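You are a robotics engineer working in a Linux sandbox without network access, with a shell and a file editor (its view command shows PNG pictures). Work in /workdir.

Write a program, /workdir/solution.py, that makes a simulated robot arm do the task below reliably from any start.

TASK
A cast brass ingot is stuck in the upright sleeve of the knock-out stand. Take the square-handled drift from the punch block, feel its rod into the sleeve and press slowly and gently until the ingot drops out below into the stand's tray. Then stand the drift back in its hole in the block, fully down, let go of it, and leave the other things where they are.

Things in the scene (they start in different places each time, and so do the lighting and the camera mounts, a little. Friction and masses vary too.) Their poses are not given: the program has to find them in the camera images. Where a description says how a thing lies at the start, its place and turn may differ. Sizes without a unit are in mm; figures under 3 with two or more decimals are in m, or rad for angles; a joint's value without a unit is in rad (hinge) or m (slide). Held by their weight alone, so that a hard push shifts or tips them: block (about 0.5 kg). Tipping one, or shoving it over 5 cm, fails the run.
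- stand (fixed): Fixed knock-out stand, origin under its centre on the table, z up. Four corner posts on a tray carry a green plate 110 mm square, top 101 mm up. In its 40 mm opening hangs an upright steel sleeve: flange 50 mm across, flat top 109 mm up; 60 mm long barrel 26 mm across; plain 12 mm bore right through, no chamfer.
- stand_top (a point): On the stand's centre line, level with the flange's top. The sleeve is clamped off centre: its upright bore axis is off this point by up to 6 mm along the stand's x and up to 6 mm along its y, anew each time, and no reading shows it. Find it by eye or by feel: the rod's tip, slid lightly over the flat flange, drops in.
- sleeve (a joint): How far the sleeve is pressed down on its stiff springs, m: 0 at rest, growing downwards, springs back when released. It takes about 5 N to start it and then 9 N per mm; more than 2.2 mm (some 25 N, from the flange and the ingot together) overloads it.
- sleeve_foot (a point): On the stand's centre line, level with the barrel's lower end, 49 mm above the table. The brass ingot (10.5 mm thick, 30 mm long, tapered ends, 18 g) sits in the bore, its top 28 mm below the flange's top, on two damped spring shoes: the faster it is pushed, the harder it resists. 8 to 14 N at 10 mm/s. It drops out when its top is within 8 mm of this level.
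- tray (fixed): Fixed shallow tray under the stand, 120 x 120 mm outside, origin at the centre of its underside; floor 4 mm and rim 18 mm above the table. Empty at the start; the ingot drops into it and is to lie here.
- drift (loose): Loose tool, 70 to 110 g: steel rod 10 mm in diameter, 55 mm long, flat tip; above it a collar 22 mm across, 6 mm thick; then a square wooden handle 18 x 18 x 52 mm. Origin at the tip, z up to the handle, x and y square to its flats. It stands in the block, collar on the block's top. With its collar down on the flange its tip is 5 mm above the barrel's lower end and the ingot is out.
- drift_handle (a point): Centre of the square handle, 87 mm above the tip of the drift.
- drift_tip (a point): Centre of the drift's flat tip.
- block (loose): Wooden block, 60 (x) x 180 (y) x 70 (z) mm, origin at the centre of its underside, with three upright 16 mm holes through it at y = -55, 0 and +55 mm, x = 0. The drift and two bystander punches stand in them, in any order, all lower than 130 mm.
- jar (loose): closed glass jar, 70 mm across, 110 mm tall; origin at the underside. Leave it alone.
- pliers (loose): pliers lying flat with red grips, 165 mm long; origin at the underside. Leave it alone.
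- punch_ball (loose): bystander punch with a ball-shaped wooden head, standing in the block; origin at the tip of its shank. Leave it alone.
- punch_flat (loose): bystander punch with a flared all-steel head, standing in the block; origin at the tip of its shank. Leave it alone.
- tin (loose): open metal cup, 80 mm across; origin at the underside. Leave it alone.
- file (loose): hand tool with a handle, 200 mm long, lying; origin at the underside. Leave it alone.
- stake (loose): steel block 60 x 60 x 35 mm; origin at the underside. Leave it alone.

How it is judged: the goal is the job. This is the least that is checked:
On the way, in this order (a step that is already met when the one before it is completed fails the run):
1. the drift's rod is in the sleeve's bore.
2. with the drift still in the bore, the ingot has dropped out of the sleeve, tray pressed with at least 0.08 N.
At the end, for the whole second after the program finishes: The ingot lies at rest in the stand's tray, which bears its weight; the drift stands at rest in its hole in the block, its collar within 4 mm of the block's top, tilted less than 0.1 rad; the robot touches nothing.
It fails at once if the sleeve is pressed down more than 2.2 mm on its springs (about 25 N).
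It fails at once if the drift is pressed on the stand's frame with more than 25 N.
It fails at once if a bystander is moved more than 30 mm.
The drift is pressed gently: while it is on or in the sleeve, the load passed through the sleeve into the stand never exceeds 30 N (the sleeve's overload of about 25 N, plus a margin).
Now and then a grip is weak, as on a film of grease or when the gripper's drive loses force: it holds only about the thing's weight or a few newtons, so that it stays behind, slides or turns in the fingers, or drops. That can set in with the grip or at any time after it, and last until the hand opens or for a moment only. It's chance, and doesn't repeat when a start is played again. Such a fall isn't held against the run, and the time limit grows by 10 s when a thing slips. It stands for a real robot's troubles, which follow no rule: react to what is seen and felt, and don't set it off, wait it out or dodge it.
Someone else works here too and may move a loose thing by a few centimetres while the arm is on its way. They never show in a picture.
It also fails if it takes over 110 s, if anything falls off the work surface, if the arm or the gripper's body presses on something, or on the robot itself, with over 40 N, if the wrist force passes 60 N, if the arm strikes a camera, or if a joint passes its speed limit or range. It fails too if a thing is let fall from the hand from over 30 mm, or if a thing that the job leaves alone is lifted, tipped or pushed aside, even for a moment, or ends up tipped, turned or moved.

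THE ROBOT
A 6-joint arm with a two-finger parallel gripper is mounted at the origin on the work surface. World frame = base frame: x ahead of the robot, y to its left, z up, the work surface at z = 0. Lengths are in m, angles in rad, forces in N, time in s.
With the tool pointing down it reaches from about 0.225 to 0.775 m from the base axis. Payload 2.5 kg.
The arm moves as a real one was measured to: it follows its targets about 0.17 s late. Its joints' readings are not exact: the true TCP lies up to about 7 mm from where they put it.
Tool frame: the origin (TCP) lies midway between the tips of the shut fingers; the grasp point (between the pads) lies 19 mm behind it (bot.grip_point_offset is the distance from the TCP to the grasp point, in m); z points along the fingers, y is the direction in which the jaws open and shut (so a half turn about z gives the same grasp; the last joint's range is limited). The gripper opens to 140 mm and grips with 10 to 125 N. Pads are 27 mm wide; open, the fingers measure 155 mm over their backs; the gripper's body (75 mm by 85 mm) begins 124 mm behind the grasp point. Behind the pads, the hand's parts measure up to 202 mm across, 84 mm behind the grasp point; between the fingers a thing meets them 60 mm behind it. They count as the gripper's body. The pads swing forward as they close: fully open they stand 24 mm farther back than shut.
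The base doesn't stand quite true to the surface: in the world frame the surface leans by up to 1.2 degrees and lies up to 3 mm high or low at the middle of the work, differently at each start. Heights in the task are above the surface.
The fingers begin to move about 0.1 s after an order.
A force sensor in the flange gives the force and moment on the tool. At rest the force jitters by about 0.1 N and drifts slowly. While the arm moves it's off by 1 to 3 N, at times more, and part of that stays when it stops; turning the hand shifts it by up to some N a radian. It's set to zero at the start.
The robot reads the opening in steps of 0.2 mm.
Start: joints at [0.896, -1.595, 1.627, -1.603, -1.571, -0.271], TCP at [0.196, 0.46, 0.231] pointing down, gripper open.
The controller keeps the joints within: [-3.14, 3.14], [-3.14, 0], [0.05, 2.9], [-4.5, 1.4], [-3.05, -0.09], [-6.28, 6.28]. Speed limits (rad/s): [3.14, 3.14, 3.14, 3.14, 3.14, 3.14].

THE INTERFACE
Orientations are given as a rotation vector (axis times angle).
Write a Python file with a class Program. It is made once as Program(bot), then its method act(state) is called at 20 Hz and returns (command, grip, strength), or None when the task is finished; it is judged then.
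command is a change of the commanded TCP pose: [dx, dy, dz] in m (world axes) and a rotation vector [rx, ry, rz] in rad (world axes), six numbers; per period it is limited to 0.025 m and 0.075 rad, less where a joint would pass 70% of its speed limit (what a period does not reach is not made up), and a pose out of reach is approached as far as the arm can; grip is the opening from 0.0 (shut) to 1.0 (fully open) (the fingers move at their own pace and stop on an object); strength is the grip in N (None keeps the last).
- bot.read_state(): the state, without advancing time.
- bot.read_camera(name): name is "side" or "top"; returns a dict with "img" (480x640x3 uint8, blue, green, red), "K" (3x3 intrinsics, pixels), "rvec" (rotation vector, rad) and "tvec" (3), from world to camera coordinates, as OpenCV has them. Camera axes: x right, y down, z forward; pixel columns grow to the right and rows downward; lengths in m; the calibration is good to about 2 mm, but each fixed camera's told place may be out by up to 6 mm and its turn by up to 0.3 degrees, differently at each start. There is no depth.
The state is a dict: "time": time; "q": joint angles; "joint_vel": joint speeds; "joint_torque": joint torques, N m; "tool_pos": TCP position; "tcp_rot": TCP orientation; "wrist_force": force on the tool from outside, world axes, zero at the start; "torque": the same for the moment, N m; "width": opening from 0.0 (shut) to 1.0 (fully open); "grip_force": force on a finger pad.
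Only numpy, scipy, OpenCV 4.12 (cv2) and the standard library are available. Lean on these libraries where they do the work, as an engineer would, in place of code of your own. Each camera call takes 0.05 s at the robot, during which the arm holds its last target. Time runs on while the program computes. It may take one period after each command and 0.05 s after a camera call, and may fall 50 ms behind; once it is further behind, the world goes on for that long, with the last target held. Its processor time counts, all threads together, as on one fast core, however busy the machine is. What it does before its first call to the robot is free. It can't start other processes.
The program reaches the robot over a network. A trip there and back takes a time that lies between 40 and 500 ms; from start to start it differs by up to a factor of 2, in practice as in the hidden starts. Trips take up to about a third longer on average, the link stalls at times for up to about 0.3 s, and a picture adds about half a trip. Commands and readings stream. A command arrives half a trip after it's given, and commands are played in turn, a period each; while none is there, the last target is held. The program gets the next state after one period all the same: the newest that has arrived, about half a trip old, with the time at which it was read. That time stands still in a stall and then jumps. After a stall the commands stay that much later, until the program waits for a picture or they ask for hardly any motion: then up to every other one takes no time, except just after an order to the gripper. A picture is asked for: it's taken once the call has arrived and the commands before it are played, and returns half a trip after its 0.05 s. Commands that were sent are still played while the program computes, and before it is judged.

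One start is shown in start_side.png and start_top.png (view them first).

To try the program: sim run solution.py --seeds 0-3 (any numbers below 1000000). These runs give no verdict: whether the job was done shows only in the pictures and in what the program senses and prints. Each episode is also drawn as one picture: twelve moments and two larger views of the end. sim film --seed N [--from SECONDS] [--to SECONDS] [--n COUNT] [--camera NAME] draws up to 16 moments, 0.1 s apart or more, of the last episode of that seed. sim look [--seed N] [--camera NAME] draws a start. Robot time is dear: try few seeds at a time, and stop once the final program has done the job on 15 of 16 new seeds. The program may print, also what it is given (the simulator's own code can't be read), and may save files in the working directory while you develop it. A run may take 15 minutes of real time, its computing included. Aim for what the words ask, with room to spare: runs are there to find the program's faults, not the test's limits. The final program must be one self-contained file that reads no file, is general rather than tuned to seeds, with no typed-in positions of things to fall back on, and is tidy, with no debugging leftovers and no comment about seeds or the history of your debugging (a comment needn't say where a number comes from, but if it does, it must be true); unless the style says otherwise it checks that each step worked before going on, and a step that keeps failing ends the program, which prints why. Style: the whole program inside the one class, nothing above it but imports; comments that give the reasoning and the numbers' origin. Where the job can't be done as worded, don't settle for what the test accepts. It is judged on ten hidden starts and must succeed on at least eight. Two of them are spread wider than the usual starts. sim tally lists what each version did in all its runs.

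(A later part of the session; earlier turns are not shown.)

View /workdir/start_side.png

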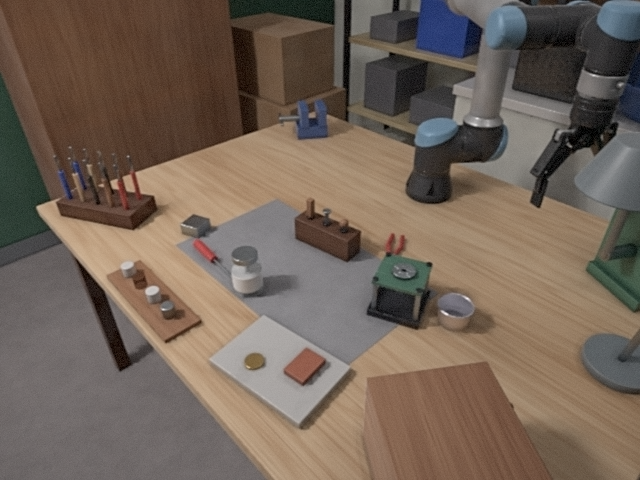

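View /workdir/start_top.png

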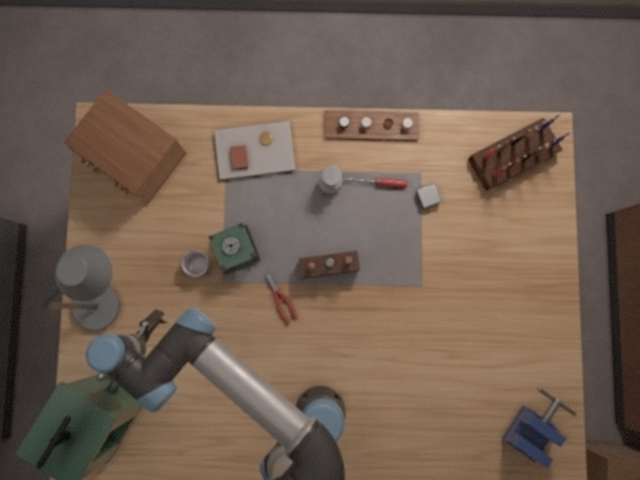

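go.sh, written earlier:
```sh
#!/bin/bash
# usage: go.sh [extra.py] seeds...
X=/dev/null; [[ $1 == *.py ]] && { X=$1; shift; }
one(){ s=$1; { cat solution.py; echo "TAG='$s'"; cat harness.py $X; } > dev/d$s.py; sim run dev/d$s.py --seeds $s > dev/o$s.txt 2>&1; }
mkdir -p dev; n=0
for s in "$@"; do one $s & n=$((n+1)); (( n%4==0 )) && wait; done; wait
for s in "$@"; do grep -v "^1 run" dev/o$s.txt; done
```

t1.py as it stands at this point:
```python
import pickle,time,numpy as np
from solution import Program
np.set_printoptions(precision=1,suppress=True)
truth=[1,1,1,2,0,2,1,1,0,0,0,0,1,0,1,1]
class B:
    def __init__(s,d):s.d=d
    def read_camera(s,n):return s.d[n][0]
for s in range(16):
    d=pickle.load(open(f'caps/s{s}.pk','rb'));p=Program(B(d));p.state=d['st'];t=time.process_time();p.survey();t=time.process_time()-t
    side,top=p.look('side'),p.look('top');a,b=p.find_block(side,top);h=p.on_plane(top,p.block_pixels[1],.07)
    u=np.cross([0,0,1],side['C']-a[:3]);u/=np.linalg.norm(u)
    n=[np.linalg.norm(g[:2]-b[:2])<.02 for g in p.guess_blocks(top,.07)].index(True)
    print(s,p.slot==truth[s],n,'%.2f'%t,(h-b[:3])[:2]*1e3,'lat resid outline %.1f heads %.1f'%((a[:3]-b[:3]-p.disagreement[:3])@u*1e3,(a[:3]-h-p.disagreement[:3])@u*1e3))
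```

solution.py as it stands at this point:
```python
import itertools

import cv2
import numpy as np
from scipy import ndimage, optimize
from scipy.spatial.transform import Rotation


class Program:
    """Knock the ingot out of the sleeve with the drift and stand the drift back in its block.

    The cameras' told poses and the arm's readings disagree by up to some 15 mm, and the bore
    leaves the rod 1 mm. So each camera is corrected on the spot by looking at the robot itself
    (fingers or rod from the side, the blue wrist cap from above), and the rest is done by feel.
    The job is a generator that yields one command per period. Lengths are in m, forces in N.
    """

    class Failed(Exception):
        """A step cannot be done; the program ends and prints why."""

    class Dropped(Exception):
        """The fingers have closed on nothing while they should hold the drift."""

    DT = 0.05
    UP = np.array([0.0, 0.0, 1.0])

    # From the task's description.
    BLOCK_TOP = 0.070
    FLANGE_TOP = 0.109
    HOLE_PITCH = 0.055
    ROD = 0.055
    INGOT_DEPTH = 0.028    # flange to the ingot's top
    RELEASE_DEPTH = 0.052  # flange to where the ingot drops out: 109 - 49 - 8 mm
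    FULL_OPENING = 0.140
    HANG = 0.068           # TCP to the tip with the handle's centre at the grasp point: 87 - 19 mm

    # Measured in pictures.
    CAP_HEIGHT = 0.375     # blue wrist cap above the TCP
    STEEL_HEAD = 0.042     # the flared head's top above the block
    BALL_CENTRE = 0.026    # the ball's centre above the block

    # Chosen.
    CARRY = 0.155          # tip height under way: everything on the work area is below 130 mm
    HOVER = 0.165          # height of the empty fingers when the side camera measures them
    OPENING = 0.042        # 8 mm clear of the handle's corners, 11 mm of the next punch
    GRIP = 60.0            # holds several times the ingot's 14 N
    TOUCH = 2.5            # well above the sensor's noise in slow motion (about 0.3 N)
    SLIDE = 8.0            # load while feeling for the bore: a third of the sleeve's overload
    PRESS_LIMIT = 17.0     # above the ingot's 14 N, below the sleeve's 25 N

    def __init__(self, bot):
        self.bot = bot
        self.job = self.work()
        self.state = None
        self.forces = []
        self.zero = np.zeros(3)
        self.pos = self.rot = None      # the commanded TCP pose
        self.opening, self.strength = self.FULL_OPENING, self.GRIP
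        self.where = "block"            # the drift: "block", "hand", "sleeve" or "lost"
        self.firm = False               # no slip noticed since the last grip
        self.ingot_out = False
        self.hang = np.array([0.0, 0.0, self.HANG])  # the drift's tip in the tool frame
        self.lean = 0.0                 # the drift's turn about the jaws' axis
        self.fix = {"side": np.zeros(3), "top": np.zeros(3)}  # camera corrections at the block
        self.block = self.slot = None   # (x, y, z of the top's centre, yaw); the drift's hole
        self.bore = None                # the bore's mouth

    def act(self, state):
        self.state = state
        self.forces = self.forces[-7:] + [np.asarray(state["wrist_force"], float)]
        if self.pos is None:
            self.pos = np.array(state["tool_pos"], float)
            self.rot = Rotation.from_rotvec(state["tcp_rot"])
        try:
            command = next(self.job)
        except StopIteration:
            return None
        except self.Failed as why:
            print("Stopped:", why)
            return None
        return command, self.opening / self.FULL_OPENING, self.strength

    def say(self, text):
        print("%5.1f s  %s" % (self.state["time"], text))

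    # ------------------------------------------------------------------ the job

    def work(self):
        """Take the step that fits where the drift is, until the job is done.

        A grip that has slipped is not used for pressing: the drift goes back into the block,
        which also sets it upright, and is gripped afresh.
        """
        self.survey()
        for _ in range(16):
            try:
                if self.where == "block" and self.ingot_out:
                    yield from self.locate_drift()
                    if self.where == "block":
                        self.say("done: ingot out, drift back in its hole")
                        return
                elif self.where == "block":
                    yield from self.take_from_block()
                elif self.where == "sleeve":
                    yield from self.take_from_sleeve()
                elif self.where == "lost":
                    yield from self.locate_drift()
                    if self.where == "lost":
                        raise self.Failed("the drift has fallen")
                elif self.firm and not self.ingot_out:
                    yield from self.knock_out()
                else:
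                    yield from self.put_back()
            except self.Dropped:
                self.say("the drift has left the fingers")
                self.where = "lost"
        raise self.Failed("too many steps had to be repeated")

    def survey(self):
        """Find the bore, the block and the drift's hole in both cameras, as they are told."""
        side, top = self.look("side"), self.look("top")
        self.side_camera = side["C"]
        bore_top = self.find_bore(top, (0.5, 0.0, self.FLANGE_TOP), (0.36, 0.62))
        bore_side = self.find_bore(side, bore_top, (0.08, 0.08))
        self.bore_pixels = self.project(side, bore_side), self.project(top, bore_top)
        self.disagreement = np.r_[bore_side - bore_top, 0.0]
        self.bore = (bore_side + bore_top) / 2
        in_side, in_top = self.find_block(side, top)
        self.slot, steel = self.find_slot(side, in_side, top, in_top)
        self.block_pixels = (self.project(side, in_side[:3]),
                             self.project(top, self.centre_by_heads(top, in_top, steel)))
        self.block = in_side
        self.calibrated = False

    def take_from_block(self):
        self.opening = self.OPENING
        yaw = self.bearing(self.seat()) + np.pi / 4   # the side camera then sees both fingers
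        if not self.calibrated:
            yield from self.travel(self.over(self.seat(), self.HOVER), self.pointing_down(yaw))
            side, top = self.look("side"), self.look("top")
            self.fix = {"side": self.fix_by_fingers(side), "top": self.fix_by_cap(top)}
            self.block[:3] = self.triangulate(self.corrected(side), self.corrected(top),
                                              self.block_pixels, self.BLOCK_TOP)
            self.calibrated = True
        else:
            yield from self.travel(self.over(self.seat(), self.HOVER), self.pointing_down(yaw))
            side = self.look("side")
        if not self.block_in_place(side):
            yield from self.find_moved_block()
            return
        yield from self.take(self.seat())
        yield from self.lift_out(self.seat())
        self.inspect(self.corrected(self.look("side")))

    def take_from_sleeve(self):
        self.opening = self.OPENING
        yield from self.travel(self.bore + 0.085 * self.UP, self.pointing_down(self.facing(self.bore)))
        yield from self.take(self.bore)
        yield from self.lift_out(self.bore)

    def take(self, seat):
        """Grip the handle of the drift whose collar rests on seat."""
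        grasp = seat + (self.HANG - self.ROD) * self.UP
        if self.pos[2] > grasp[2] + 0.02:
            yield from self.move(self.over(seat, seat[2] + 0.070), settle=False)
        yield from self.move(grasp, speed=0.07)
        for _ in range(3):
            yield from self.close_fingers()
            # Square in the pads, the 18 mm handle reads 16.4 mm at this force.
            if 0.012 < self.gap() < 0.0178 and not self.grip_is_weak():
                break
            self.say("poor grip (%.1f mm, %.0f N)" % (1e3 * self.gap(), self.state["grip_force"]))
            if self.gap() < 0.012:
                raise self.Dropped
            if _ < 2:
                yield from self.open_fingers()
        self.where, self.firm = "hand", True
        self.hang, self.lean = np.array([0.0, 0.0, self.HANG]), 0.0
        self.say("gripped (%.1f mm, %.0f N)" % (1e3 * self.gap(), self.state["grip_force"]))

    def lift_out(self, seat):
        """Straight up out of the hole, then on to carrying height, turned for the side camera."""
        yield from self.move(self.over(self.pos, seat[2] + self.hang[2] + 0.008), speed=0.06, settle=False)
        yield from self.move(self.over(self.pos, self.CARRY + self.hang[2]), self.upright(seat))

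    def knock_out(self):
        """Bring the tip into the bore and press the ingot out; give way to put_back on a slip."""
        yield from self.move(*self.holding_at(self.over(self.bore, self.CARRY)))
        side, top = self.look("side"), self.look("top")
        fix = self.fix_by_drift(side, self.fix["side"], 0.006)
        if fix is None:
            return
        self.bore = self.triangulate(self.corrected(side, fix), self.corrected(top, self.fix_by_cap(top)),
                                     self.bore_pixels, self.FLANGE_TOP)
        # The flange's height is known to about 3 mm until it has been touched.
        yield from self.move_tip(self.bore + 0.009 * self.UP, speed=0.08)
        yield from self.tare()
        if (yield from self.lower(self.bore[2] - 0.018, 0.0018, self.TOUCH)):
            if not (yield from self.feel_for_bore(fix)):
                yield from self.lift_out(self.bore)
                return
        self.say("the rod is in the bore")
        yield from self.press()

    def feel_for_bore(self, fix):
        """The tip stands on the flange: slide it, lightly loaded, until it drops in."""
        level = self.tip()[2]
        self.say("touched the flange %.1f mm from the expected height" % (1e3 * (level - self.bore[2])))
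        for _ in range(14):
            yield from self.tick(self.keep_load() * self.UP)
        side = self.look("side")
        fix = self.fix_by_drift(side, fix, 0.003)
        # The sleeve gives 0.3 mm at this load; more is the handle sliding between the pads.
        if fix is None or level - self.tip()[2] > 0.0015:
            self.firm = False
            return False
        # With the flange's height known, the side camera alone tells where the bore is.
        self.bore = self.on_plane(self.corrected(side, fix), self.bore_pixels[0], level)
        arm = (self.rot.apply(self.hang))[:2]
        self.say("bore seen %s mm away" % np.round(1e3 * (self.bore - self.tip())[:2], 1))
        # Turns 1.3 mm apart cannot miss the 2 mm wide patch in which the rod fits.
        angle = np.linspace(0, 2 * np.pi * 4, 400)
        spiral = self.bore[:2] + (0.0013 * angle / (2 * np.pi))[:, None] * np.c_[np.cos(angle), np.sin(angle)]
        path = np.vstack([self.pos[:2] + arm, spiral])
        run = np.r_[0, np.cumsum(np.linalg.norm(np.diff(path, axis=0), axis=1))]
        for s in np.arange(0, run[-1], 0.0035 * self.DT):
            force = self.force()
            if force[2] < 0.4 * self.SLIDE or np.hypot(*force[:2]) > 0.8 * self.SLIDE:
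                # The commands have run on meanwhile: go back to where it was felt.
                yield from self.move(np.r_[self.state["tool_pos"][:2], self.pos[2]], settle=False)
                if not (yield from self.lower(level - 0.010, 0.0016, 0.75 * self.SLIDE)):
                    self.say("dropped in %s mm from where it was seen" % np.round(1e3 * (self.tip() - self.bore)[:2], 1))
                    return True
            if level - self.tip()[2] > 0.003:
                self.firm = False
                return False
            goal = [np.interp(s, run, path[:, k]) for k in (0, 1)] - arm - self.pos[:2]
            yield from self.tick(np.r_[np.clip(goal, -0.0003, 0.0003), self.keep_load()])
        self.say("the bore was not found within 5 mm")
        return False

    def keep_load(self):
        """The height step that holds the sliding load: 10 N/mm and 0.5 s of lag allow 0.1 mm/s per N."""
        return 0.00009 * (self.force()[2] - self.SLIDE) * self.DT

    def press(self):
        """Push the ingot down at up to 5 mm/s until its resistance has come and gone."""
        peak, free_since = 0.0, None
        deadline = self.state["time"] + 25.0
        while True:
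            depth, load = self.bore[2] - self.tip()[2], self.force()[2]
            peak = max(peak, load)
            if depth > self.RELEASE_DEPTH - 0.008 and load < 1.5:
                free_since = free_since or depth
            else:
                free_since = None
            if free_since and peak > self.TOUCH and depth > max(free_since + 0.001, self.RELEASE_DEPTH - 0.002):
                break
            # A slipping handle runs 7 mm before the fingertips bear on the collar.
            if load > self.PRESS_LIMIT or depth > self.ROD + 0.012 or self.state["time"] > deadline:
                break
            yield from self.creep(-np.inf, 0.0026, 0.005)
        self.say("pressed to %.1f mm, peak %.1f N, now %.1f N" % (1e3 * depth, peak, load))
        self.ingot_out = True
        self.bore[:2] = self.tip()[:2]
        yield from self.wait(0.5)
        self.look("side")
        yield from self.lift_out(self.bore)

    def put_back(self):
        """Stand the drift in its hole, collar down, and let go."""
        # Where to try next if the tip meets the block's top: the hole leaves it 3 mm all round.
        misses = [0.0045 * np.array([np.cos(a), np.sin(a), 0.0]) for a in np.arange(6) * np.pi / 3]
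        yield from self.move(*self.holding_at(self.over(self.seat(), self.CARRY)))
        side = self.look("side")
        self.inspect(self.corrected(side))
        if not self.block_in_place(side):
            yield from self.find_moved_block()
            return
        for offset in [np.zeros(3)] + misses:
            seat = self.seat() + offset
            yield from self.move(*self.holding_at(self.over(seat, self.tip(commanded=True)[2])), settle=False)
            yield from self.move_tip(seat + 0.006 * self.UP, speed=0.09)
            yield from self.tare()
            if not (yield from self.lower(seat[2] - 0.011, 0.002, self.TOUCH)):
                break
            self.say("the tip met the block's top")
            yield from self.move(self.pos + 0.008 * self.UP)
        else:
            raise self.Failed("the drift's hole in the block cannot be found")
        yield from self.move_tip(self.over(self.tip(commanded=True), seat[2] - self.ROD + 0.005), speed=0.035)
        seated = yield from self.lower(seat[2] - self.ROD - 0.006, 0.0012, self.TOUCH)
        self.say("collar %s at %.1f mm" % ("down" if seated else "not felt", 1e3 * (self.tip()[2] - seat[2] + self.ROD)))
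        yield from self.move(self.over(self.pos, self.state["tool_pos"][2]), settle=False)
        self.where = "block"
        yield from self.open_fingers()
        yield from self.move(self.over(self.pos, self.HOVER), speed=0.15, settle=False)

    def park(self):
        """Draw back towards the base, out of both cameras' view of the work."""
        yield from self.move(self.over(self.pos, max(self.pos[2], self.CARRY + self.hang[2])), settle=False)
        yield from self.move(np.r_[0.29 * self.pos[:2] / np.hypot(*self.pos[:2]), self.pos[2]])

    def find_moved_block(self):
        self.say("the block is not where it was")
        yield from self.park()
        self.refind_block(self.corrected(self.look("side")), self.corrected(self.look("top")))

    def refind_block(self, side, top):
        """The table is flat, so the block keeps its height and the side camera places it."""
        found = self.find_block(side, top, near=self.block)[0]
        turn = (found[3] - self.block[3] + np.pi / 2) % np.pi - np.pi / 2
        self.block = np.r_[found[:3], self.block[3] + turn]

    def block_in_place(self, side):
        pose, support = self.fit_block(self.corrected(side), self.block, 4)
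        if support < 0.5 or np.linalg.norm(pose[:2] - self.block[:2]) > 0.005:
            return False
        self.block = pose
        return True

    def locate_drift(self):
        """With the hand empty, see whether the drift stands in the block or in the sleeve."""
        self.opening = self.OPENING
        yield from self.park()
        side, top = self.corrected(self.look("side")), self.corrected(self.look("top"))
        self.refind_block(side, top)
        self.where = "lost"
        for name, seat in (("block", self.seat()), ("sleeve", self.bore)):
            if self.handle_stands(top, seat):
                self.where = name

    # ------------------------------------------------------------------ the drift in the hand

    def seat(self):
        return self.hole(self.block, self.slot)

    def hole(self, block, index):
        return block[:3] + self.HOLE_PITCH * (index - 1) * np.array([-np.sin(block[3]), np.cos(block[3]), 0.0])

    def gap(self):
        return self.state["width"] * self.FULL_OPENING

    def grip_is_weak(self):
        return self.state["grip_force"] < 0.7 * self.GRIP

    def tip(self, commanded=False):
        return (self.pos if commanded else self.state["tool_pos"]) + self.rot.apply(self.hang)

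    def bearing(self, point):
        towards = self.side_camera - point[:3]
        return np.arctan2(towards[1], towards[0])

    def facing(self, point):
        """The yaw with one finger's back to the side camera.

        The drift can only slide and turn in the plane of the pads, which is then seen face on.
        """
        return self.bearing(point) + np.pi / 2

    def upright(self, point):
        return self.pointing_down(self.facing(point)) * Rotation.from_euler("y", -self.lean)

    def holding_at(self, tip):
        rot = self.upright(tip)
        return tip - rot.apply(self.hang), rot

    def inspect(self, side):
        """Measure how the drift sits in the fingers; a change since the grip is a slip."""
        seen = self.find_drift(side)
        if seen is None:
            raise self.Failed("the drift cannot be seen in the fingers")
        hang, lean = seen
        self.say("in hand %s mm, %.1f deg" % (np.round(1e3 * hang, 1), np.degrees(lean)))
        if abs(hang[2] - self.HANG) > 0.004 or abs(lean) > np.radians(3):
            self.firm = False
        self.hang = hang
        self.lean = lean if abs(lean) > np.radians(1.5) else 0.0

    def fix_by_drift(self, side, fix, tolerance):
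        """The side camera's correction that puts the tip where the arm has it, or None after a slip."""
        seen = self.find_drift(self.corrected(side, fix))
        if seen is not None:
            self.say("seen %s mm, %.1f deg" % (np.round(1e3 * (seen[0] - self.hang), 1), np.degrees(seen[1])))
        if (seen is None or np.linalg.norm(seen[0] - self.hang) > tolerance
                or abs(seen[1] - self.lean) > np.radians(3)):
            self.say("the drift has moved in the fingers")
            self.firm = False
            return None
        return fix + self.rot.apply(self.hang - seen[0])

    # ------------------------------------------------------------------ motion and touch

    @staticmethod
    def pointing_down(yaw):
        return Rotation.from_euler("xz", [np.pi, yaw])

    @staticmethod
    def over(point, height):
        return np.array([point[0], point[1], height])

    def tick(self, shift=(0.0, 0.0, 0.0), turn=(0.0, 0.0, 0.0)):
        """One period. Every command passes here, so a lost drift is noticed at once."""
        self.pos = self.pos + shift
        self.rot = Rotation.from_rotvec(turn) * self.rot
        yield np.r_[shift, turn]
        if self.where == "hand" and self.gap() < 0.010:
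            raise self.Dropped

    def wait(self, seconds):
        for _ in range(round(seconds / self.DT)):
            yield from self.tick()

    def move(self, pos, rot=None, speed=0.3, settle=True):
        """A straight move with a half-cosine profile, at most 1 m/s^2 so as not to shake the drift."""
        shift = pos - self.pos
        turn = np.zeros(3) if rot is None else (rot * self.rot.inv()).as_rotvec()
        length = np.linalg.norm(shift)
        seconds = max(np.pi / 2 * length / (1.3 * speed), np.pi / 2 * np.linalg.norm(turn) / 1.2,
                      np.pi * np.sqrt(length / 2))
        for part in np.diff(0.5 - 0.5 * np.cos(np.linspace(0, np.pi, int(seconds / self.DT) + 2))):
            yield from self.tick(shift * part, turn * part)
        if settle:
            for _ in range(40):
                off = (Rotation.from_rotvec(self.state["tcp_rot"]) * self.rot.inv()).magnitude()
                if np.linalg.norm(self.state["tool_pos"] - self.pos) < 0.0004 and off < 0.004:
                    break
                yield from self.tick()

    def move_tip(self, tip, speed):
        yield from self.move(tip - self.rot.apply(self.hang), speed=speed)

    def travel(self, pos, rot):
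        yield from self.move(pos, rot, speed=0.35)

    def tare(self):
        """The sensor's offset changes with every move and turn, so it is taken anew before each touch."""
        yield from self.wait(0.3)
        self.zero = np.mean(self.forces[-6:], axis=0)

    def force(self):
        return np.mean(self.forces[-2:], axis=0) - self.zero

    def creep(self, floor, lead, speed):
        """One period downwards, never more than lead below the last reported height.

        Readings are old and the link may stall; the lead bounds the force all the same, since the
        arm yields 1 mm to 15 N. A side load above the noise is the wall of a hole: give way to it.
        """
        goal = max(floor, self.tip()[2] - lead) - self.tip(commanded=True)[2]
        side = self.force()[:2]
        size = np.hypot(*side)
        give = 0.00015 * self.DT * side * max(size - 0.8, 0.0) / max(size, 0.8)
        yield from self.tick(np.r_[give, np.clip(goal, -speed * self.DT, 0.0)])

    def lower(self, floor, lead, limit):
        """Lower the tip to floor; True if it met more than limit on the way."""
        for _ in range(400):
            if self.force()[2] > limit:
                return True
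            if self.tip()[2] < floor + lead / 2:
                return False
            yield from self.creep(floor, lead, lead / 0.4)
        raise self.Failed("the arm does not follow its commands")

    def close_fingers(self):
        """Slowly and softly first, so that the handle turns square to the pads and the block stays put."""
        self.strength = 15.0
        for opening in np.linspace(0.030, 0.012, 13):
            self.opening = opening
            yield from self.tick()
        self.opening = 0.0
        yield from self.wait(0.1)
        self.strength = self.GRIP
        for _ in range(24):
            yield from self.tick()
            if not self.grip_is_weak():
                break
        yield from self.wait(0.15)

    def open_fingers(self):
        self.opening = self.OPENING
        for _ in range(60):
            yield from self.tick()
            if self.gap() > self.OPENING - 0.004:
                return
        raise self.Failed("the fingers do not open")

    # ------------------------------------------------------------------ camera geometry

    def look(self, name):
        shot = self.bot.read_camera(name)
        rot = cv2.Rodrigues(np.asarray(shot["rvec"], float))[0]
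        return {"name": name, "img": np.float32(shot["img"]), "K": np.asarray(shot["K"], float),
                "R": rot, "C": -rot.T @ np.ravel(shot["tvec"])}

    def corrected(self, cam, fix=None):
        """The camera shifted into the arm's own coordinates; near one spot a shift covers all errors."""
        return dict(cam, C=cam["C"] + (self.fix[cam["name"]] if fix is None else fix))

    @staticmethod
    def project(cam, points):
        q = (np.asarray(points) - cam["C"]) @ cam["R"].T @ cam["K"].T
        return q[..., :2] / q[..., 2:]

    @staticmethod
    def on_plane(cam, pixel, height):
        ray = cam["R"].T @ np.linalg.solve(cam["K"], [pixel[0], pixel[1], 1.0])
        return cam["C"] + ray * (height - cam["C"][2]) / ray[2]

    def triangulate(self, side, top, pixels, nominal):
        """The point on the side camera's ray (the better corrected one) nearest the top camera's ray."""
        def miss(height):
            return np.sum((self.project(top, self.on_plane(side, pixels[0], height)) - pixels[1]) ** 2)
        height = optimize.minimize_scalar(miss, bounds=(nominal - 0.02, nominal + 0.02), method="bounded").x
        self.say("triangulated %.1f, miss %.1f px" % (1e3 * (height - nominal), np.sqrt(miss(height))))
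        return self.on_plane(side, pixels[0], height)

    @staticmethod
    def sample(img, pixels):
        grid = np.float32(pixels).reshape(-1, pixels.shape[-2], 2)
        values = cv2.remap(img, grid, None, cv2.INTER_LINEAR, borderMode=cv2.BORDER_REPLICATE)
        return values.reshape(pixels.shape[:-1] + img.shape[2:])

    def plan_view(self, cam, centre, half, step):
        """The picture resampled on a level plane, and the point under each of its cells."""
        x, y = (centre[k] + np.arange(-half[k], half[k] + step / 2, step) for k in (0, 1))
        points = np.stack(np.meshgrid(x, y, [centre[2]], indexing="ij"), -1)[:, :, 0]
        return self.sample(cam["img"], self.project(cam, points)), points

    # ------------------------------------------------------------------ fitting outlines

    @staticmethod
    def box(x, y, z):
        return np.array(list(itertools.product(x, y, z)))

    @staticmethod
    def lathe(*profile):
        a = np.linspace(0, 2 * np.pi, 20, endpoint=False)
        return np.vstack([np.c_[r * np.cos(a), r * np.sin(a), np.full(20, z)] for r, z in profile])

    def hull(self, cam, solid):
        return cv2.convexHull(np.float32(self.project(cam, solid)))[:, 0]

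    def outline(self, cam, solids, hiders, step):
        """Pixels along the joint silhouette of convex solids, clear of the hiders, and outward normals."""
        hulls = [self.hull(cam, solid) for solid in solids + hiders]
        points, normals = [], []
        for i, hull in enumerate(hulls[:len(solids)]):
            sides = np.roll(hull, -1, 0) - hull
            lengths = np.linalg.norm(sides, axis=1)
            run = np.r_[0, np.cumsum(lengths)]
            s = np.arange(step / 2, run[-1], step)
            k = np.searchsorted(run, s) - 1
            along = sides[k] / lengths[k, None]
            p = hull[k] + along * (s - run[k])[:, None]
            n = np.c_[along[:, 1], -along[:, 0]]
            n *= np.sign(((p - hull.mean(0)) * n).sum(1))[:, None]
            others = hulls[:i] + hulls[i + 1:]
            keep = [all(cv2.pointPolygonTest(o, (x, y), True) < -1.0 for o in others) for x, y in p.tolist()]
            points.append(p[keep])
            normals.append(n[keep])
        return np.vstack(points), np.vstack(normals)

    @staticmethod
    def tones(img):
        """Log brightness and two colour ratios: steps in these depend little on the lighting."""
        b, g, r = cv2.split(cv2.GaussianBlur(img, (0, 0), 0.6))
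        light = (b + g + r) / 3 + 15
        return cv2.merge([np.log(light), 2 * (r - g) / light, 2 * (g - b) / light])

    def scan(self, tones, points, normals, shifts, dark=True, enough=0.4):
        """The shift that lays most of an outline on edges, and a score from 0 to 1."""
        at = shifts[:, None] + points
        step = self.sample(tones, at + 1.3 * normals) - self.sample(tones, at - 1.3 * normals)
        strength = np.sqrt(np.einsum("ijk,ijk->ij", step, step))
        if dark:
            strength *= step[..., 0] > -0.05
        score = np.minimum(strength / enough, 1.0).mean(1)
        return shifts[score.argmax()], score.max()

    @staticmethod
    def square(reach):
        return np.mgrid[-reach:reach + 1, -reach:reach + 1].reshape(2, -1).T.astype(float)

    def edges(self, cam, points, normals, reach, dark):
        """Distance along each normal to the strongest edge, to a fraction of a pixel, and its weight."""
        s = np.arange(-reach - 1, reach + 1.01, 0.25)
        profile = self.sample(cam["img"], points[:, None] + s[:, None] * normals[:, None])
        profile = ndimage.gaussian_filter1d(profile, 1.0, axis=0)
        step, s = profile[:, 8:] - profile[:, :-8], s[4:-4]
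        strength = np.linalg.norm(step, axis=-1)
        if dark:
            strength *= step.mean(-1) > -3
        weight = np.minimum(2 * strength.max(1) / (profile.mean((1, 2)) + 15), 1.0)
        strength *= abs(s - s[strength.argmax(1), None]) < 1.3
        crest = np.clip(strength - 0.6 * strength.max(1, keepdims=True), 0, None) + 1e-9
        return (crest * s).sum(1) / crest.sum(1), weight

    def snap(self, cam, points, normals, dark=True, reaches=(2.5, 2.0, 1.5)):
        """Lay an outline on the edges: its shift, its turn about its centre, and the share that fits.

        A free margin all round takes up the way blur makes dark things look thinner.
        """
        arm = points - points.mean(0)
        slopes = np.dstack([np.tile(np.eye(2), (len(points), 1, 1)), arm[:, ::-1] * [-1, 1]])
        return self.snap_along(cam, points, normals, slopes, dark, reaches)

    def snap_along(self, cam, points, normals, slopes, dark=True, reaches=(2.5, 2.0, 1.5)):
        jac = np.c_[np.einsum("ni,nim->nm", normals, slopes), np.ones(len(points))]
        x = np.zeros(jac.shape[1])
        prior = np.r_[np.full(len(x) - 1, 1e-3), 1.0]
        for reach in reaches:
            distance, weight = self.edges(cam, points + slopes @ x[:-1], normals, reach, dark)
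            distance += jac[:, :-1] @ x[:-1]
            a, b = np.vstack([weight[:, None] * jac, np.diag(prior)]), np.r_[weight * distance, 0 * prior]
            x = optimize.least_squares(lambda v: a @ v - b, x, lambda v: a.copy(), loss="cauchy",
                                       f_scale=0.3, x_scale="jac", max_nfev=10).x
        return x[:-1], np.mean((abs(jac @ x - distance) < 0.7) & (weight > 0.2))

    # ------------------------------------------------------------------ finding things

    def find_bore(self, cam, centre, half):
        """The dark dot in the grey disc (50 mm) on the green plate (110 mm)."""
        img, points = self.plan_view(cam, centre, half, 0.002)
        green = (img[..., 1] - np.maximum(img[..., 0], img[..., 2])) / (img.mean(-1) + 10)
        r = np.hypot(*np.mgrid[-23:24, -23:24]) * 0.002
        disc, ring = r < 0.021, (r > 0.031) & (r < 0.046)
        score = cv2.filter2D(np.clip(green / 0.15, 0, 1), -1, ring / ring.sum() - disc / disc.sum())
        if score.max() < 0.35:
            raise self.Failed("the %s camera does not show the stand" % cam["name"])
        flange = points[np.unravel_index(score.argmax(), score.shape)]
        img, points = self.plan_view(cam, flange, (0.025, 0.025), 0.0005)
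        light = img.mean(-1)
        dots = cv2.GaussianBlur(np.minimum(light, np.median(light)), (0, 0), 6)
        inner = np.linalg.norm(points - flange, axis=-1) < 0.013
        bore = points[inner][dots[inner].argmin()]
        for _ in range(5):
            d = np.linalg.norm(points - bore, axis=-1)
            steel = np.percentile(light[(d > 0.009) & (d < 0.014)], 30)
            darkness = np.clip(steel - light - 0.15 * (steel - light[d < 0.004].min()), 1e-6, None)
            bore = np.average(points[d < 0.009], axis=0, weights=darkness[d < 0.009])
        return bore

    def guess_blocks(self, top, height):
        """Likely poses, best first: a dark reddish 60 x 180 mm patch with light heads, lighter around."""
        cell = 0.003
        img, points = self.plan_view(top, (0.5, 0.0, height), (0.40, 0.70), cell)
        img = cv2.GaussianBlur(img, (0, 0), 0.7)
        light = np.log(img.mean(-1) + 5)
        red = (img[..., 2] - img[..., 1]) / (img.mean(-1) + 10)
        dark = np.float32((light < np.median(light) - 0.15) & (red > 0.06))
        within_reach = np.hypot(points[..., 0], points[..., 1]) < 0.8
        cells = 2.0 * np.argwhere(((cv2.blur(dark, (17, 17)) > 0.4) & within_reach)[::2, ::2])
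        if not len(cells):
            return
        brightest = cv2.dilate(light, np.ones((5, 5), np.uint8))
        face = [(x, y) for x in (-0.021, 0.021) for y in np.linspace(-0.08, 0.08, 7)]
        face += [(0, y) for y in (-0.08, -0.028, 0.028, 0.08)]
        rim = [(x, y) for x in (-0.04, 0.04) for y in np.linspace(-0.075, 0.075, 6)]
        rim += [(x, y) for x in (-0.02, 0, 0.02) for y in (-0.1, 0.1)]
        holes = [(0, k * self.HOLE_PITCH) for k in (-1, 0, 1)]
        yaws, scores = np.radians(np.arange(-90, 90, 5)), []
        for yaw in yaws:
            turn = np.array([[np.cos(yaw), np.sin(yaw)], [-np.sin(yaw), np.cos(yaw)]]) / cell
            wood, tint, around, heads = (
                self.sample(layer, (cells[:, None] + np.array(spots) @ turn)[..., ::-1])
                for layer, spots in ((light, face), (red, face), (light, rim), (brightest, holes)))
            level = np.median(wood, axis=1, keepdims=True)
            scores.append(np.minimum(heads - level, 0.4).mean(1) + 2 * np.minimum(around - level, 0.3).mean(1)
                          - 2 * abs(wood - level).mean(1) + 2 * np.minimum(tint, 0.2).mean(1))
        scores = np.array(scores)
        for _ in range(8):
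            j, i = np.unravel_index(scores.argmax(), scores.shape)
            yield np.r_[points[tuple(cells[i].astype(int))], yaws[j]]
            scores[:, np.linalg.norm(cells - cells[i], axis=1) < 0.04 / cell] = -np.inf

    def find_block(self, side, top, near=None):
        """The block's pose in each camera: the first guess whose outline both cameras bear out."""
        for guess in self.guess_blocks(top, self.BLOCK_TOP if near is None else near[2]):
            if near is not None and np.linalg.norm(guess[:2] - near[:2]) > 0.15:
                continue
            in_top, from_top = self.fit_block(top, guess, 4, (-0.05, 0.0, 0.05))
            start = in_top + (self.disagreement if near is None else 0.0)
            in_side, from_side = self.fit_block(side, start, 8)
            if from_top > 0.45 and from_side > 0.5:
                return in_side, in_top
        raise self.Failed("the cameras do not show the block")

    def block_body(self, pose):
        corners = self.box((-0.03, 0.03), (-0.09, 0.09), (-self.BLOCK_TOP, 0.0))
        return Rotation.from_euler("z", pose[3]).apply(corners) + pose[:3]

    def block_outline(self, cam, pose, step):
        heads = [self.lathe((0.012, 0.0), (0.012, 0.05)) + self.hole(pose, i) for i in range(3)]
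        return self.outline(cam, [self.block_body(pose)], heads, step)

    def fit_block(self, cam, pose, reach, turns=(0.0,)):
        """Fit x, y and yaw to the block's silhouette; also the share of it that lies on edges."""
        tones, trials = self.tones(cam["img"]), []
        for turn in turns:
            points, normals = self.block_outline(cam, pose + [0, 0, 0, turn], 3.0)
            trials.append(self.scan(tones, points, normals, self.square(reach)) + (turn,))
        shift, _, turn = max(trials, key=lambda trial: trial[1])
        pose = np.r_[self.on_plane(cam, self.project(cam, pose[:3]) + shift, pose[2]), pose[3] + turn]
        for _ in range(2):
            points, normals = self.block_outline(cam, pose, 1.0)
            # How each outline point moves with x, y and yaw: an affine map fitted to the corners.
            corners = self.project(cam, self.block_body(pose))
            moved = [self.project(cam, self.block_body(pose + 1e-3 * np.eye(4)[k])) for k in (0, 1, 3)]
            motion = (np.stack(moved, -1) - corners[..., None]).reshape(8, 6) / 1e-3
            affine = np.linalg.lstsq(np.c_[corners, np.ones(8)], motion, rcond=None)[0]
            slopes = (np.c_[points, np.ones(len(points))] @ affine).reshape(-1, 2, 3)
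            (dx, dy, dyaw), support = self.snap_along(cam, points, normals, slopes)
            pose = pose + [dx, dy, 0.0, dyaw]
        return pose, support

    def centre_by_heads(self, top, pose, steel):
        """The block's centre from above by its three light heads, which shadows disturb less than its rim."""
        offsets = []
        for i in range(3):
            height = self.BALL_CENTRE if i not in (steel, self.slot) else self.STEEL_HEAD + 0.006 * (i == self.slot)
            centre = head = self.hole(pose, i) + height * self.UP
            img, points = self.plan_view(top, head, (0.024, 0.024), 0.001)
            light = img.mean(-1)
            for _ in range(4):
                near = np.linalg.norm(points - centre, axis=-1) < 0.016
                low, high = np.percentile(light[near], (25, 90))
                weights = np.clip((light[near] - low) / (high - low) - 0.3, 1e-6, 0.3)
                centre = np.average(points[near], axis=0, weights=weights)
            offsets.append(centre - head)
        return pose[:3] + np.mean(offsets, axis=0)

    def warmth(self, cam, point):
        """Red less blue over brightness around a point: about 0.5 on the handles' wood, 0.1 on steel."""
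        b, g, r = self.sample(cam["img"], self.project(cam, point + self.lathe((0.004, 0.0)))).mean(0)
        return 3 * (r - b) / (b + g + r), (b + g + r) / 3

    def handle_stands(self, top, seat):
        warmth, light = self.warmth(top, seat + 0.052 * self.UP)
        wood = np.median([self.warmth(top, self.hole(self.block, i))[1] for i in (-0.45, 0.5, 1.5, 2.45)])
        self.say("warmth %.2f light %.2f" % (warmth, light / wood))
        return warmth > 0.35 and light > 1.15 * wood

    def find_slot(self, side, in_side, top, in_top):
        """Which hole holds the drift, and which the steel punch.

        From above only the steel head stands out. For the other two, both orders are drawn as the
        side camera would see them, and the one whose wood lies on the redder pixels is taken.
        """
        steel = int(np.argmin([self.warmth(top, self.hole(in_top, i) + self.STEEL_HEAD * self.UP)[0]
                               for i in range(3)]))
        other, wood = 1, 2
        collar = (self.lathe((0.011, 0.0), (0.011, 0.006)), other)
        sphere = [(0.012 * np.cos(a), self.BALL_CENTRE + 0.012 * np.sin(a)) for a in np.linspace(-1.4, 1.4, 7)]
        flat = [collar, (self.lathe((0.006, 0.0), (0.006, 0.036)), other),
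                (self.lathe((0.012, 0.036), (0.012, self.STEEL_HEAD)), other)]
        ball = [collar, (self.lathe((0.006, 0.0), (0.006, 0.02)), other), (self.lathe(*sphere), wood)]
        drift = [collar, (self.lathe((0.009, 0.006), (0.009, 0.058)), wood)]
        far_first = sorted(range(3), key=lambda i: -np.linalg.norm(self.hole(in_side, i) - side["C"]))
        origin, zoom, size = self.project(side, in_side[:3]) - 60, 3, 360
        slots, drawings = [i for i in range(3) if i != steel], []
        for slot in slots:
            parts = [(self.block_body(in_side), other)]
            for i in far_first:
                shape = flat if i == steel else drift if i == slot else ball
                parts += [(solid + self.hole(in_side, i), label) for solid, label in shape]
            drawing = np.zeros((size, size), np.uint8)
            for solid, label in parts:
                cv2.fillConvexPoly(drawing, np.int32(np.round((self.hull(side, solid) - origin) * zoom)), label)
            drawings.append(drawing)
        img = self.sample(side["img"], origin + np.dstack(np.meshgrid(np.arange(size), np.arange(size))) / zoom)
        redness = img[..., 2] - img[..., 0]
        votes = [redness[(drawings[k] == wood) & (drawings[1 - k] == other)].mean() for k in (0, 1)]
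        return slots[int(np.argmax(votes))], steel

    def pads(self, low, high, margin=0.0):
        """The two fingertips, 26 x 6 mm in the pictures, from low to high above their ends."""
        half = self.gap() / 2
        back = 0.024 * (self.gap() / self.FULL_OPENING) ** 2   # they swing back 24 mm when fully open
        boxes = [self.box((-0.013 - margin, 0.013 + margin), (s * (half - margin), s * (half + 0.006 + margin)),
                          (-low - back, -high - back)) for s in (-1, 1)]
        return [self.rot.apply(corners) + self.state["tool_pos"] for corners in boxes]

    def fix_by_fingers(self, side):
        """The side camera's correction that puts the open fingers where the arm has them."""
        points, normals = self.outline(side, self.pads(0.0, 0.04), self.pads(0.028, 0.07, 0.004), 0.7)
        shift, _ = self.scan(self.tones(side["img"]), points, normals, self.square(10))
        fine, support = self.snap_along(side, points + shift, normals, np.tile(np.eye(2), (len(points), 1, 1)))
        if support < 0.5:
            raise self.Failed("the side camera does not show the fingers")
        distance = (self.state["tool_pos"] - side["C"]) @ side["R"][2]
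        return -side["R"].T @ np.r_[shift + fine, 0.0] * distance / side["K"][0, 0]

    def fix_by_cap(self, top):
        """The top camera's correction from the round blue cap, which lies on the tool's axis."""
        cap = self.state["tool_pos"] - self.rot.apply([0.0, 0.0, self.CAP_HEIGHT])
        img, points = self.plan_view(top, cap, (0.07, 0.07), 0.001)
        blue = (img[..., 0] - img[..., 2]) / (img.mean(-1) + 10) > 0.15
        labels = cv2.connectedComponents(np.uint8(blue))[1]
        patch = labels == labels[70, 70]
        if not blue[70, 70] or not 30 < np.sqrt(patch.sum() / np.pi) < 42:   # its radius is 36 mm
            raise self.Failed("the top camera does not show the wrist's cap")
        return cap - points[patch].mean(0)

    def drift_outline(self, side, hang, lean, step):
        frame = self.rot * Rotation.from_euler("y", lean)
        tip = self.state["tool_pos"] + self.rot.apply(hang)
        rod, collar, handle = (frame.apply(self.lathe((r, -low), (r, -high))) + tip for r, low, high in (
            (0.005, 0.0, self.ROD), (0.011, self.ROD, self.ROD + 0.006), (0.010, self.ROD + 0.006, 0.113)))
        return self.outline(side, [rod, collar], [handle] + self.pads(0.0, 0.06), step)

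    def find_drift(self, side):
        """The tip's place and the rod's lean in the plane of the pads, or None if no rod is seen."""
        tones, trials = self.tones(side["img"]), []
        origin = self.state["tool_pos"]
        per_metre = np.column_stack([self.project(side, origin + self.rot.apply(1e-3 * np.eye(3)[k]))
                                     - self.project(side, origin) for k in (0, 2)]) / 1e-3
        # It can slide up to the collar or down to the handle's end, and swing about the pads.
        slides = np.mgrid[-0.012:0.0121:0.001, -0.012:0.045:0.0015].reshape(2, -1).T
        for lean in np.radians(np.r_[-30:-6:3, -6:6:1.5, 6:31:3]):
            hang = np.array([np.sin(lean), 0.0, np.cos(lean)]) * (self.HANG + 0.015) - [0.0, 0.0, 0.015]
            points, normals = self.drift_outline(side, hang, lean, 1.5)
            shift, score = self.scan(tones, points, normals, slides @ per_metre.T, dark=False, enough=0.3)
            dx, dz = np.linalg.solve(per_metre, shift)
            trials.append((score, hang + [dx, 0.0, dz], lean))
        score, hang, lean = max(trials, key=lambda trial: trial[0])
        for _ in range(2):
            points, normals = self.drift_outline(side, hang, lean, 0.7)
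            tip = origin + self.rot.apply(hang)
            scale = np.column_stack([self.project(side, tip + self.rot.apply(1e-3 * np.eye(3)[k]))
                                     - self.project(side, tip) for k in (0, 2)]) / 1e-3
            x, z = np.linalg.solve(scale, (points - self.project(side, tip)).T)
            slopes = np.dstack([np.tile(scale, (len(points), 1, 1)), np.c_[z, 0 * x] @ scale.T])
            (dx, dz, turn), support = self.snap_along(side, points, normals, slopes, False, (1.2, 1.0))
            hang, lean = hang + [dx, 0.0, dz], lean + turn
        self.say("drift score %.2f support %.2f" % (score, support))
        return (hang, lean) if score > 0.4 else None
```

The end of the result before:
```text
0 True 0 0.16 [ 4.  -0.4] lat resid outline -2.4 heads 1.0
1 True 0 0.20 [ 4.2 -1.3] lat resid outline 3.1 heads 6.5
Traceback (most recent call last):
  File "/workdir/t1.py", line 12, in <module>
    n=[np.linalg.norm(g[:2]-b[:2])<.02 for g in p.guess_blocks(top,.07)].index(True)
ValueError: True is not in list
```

```bash
cd /workdir; python3 - <<'E'
s=open('solution.py').read()
a=s.index("    def centre_by_heads");b=s.index("    def warmth")
s=s[:a]+s[b:]
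s=s.replace('''        self.slot, steel = self.find_slot(side, in_side, top, in_top)
        self.block_pixels = (self.project(side, in_side[:3]),
                             self.project(top, self.centre_by_heads(top, in_top, steel)))
''','''        self.slot = self.find_slot(side, in_side, top, in_top)
        self.block_pixels = self.project(side, in_side[:3]), self.project(top, in_top[:3])
''').replace("return slots[int(np.argmax(votes))], steel","return slots[int(np.argmax(votes))]").replace("Which hole holds the drift, and which the steel punch.","Which hole holds the drift.")
s=s.replace('''            points, normals = self.block_outline(cam, pose, 1.0)
''','''            points, normals = self.block_outline(cam, pose, 1.0)
            if cam["name"] == "top":
                # The near faces show as slivers with two edges each; the far edges are unambiguous.
                far = ((points - self.project(cam, cam["C"] - self.UP)) * normals).sum(1) > 0
                points, normals = points[far], normals[far]
''')
open('solution.py','w').write(s)
E
cat > t1.py <<'E'
import pickle,time,numpy as np
from solution import Program
np.set_printoptions(precision=2,suppress=True,linewidth=200)
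truth=[1,1,1,2,0,2,1,1,0,0,0,0,1,0,1,1]
class B:
    def __init__(s,d):s.d=d
    def read_camera(s,n):return s.d[n][0]
for s in range(16):
    d=pickle.load(open(f'caps/s{s}.pk','rb'));p=Program(B(d));p.state=d['st'];t=time.process_time();p.survey();t=time.process_time()-t
    side,top=p.look('side'),p.look('top');a,b=p.find_block(side,top)
    u=np.cross([0,0,1],side['C']-a[:3]);u/=np.linalg.norm(u)
    print(s,p.slot==truth[s],'%.2f'%t,b,'lat resid %.1f yaw %.1f'%((a[:3]-b[:3]-p.disagreement[:3])@u*1e3,57.3*(a[3]-b[3])))
    o=[]
    for g in p.guess_blocks(top,.07):
        q,f=p.fit_block(top,g,4,(-.05,0,.05));r,f2=p.fit_block(side,q+p.disagreement,8);o.append('(%d %d %.2f %.2f)'%(np.linalg.norm((g-b)[:2])*1e3,(g-b)[3]*57.3,f,f2))
    print('   ',*o)
E
python3 t1.py
```

```text
0 True 0.16 [ 0.54 -0.03  0.07  0.14] lat resid -2.7 yaw 0.5
    (5 -2 1.00 1.00) (635 -12 0.21 0.21) (635 57 0.08 0.10) (593 2 0.08 0.07) (192 -92 0.23 0.29) (150 -57 0.35 0.21) (619 -57 0.33 0.40) (47 -2 0.57 1.00)
1 True 0.18 [ 0.47  0.31  0.07 -0.05] lat resid 2.7 yaw -0.8
    (2 -2 0.98 0.99) (49 2 0.63 0.99) (274 42 0.55 0.21) (46 -2 0.68 0.99) (328 67 0.58 0.13) (228 87 0.79 0.29) (292 -72 0.52 0.52) (282 -87 0.58 0.29)
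2 True 0.16 [ 0.59 -0.19  0.07 -0.28] lat resid 1.5 yaw 1.2
    (28 0 0.96 0.67) (680 45 0.30 0.19) (100 -19 0.42 0.24) (280 -59 0.36 0.26) (789 80 0.20 0.11) (20 0 0.97 0.67) (813 15 0.00 0.32) (738 55 0.66 0.11)
3 True 0.15 [ 0.47  0.2   0.07 -0.21] lat resid -2.0 yaw -0.3
    (6 1 1.00 0.95) (55 -3 0.62 0.50) (332 16 0.32 0.18) (43 -3 0.73 0.95) (372 21 0.10 0.30) (407 -18 0.24 0.08) (374 61 0.27 0.13) (280 11 0.12 0.30)
4 True 0.14 [ 0.51 -0.26  0.07 -0.19] lat resid 2.2 yaw -0.1
    (8 0 1.00 1.00) (778 50 0.52 0.05) (86 -79 0.76 0.36) (46 0 0.73 1.00) (827 75 0.10 0.12) (830 45 0.22 0.08) (879 -29 0.23 0.10) (708 30 0.21 0.21)
5 True 0.15 [ 0.52  0.27  0.07 -0.28] lat resid -0.0 yaw 0.6
    (2 1 1.00 0.99) (337 -58 0.35 0.34) (49 1 0.81 0.99) (44 1 0.69 0.99) (321 56 0.37 0.13) (210 96 0.25 0.31) (375 81 0.24 0.10) (273 66 0.39 0.30)
6 True 0.18 [ 0.52 -0.09  0.07 -0.1 ] lat resid 1.5 yaw -0.1
    (7 0 0.91 1.00) (50 0 0.64 1.00) (46 0 0.52 1.00) (822 20 0.22 0.12) (497 90 0.00 0.09) (437 -44 0.40 0.17) (508 90 0.08 0.11) (568 10 0.26 0.20)
7 True 0.13 [0.58 0.27 0.07 0.19] lat resid 1.6 yaw 0.4
    (5 -1 0.99 1.00) (324 -16 0.06 0.22) (328 58 0.08 0.07) (402 23 0.16 0.21) (270 33 0.21 0.09) (370 -96 0.33 0.28) (401 -86 0.13 0.27) (272 -46 0.51 0.19)
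8 True 0.14 [ 0.55 -0.24  0.07 -0.08] lat resid -1.5 yaw -0.0
    (3 0 1.00 1.00) (587 -75 0.56 0.35) (52 4 0.65 1.00) (817 69 0.17 0.08) (777 44 0.09 0.10) (805 9 0.30 0.22) (843 -30 0.23 0.43) (757 9 0.32 0.22)
9 True 0.15 [0.5  0.17 0.07 0.25] lat resid 0.5 yaw 0.7
    (9 0 0.96 1.00) (429 50 0.45 0.19) (263 -24 0.41 0.41) (48 0 0.54 0.56) (314 -19 0.16 0.26) (210 -99 0.25 0.28) (382 25 0.53 0.23) (50 -4 0.71 0.49)
10 True 0.14 [ 0.52 -0.22  0.07  0.2 ] lat resid -0.7 yaw 0.6
    (2 -1 1.00 1.00) (52 3 0.65 1.00) (46 8 0.77 1.00) (86 -81 0.77 0.41) (782 18 0.20 0.10) (802 53 0.17 0.10) (824 -51 0.10 0.41) (747 33 0.11 0.10)
11 True 0.12 [ 0.58 -0.08  0.07 -0.21] lat resid -0.6 yaw -0.7
    (4 -2 1.00 0.72) (677 57 0.26 0.12) (717 -2 0.08 0.12) (53 -2 0.57 0.72) (684 72 0.19 0.08) (284 87 0.35 0.30) (487 -42 0.24 0.22) (639 17 0.03 0.12)
12 True 0.14 [ 0.61  0.28  0.07 -0.23] lat resid 5.4 yaw -0.0
    (3 -1 0.94 1.00) (435 78 0.51 0.19) (48 3 0.67 1.00) (372 -61 0.43 0.21) (87 78 0.45 0.29) (50 -1 0.61 1.00) (384 43 0.45 0.28) (96 28 0.13 0.28)
13 True 0.13 [ 0.55  0.16  0.07 -0.3 ] lat resid 2.7 yaw 0.0
    (4 2 1.00 0.97) (494 82 0.18 0.12) (44 2 0.65 0.97) (313 22 0.38 0.39) (45 2 0.64 0.97) (539 92 0.19 0.19) (249 -67 0.24 0.36) (363 2 0.00 0.42)
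14 True 0.15 [0.51 0.2  0.07 0.14] lat resid -0.9 yaw -0.9
    (0 2 0.94 0.99) (425 62 0.11 0.14) (48 -2 0.66 0.63) (251 -87 0.30 0.28) (348 32 0.42 0.34) (232 -82 0.32 0.21) (211 -2 0.25 0.18) (47 2 0.55 0.47)
15 False 0.12 [ 0.5  -0.28  0.07 -0.1 ] lat resid -14.9 yaw 0.3
    (16 0 0.69 0.86) (852 70 0.19 0.08) (89 0 0.56 0.87) (52 -9 1.00 0.87) (801 45 0.39 0.12) (292 -74 0.34 0.24) (851 65 0.32 0.11) (87 70 0.41 0.37)
```

```bash
cd /workdir; python3 - <<'E'
s=open('solution.py').read()
a=s.index("    def find_block");b=s.index("    def block_body")
s=s[:a]+'''    def find_block(self, side, top, near=None):
        """The block's pose in each camera: the guess whose outline both cameras bear out best."""
        between = self.disagreement if near is None else 0.0
        trials = []
        for guess in self.guess_blocks(top, self.BLOCK_TOP if near is None else near[2]):
            if near is not None and np.linalg.norm(guess[:2] - near[:2]) > 0.15:
                continue
            # The side view's larger outline pulls in from farther, so it is fitted first.
            in_side, from_side = self.fit_block(side, guess + between, 12, (-0.07, 0.0, 0.07))
            in_top, from_top = self.fit_block(top, in_side - between, 4)
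            if from_side > 0.5 and from_top > 0.6 and abs(in_side[3] - in_top[3]) < 0.06:
                trials.append((from_side + from_top, in_side, in_top))
                if from_side + from_top > 1.8:
                    break
        if not trials:
            raise self.Failed("the cameras do not show the block")
        return max(trials, key=lambda trial: trial[0])[1:]

'''+s[b:]
open('solution.py','w').write(s)
E
sed -i '/o=\[\]/,$d' t1.py; python3 t1.py; ./go.sh 0 1 2
```

```text
0 True 0.15 [ 0.54 -0.03  0.07  0.14] lat resid -2.7 yaw 0.5
1 True 0.17 [ 0.47  0.31  0.07 -0.05] lat resid 2.9 yaw -0.9
2 True 0.43 [ 0.59 -0.19  0.07 -0.28] lat resid 1.6 yaw 1.1
3 True 0.15 [ 0.47  0.2   0.07 -0.21] lat resid -2.0 yaw -0.3
4 True 0.14 [ 0.5  -0.26  0.07 -0.19] lat resid -0.7 yaw -0.2
5 True 0.25 [ 0.52  0.27  0.07 -0.28] lat resid 0.0 yaw 0.6
6 True 0.16 [ 0.52 -0.09  0.07 -0.1 ] lat resid 2.5 yaw -0.0
7 True 0.13 [0.58 0.27 0.07 0.2 ] lat resid 1.0 yaw 0.4
8 True 0.14 [ 0.55 -0.24  0.07 -0.08] lat resid -2.3 yaw -0.0
9 True 0.15 [0.5  0.17 0.07 0.25] lat resid 0.5 yaw 0.7
10 True 0.14 [ 0.52 -0.22  0.07  0.2 ] lat resid -0.7 yaw 0.6
11 True 0.41 [ 0.58 -0.08  0.07 -0.21] lat resid -0.4 yaw -1.8
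12 True 0.14 [ 0.61  0.28  0.07 -0.24] lat resid 4.7 yaw 0.0
13 True 0.12 [ 0.55  0.16  0.07 -0.3 ] lat resid 2.1 yaw 0.0
14 True 0.15 [0.51 0.2  0.07 0.14] lat resid -0.9 yaw -0.9
15 True 0.12 [ 0.5  -0.31  0.07 -0.1 ] lat resid 0.6 yaw 0.4
seed 0: ran (48.17 s, 0.23 s of it while the program computed)
  peaks (forces smoothed over 0.04 s; joint_speed as a share of its limit): {'wrist_N': 7.78, 'joint_speed': 0.45}
  printed:
      3.3 s  triangulated 5.8, miss 1.2 px
      6.9 s  gripped (16.6 mm, 58 N)
      9.8 s  drift score 0.95 support 1.00
      9.8 s  in hand [ 1.4  0.  67.7] mm, 0.6 deg
     11.8 s  drift score 0.95 support 1.00
     11.8 s  seen [-1.8  0.  -3.1] mm, 1.4 deg
     11.8 s  triangulated 7.2, miss 1.0 px
     20.1 s  the rod is in the bore
     27.9 s  pressed to 51.6 mm, peak 6.1 N, now 0.2 N
     33.2 s  drift score 0.91 support 1.00
     33.2 s  in hand [ 2.4  0.  60.3] mm, 2.7 deg
     42.5 s  collar down at 1.4 mm
     46.0 s  warmth 0.52 light 1.63
     46.0 s  warmth 0.06 light 2.26
     46.0 s  done: ingot out, drift back in its hole
seed 0 drawn, picture: /workdir/pics/film_24_0.png
seed 1: ran (51.93 s, 0.33 s of it while the program computed)
  peaks (forces smoothed over 0.04 s; joint_speed as a share of its limit): {'wrist_N': 11.71, 'joint_speed': 0.36}
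  printed:
      2.6 s  triangulated 5.7, miss 1.1 px
      6.3 s  poor grip (20.2 mm, 58 N)
      7.9 s  poor grip (20.0 mm, 58 N)
      9.5 s  poor grip (20.0 mm, 58 N)
      9.5 s  gripped (20.0 mm, 58 N)
     12.3 s  drift score 1.00 support 1.00
     12.3 s  in hand [ 1.9  0.  68.2] mm, 0.3 deg
     14.9 s  drift score 1.00 support 1.00
     14.9 s  seen [ 3.3  0.  -0.4] mm, 0.5 deg
     14.9 s  triangulated 4.8, miss 2.0 px
     23.6 s  the rod is in the bore
     30.6 s  pressed to 50.0 mm, peak 6.7 N, now -0.3 N
     35.9 s  drift score 1.00 support 1.00
     35.9 s  in hand [ 2.4  0.  68.4] mm, 0.7 deg
     46.1 s  collar down at -0.2 mm
     49.6 s  warmth 0.52 light 1.45
     49.6 s  warmth 0.05 light 1.98
     49.6 s  done: ingot out, drift back in its hole
seed 1 drawn, picture: /workdir/pics/film_26_1.png
seed 2: stopped at 110.01 s: out of time (110.01 s, 0.42 s of it while the program computed)
  peaks (forces smoothed over 0.04 s; joint_speed as a share of its limit): {'wrist_N': 14.16, 'joint_speed': 0.45}
  printed:
      4.2 s  triangulated 3.7, miss 0.5 px
      7.8 s  poor grip (21.7 mm, 58 N)
      9.4 s  poor grip (21.7 mm, 58 N)
     11.1 s  poor grip (21.7 mm, 58 N)
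     11.1 s  gripped (21.7 mm, 58 N)
     14.0 s  drift score 0.99 support 1.00
     14.0 s  in hand [-2.4  0.  70.4] mm, 1.2 deg
     16.2 s  drift score 0.85 support 0.67
     16.2 s  seen [41.5  0.   0.3] mm, 20.1 deg
     16.2 s  the drift has moved in the fingers
     18.9 s  drift score 1.00 support 1.00
     18.9 s  in hand [-2.8  0.  71. ] mm, 0.8 deg
     23.7 s  the tip met the block's top
     27.8 s  the tip met the block's top
     32.2 s  the tip met the block's top
     36.4 s  the tip met the block's top
     40.4 s  the tip met the block's top
     51.1 s  collar down at -2.6 mm
     57.2 s  gripped (16.4 mm, 59 N)
     60.1 s  drift score 0.99 support 1.00
     60.1 s  in hand [-1.7  0.  70.2] mm, 1.5 deg
     62.3 s  drift score 0.85 support 0.70
     62.3 s  seen [41.2  0.   0.9] mm, 19.7 deg
     62.3 s  the drift has moved in the fingers
     64.9 s  drift score 1.00 support 1.00
     64.9 s  in hand [-1.9  0.  70.6] mm, 1.5 deg
     75.9 s  collar down at -2.3 mm
     81.9 s  poor grip (22.2 mm, 58 N)
     83.5 s  poor grip (22.2 mm, 58 N)
     85.1 s  poor grip (22.2 mm, 58 N)
     85.1 s  gripped (22.2 mm, 58 N)
     88.0 s  drift score 1.00 support 1.00
     88.0 s  in hand [-0.6  0.  70.9] mm, 1.0 deg
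     90.2 s  drift score 0.84 support 0.68
     90.2 s  seen [41.   0.   1.3] mm, 18.3 deg
     90.2 s  the drift has moved in the fingers
     92.7 s  drift score 1.00 support 1.00
     92.7 s  in hand [-0.7  0.  71.4] mm, 0.5 deg
     97.4 s  the tip met the block's top
    101.5 s  the tip met the block's top
    105.8 s  the tip met the block's top
seed 2 drawn, picture: /workdir/pics/film_25_2.png
```

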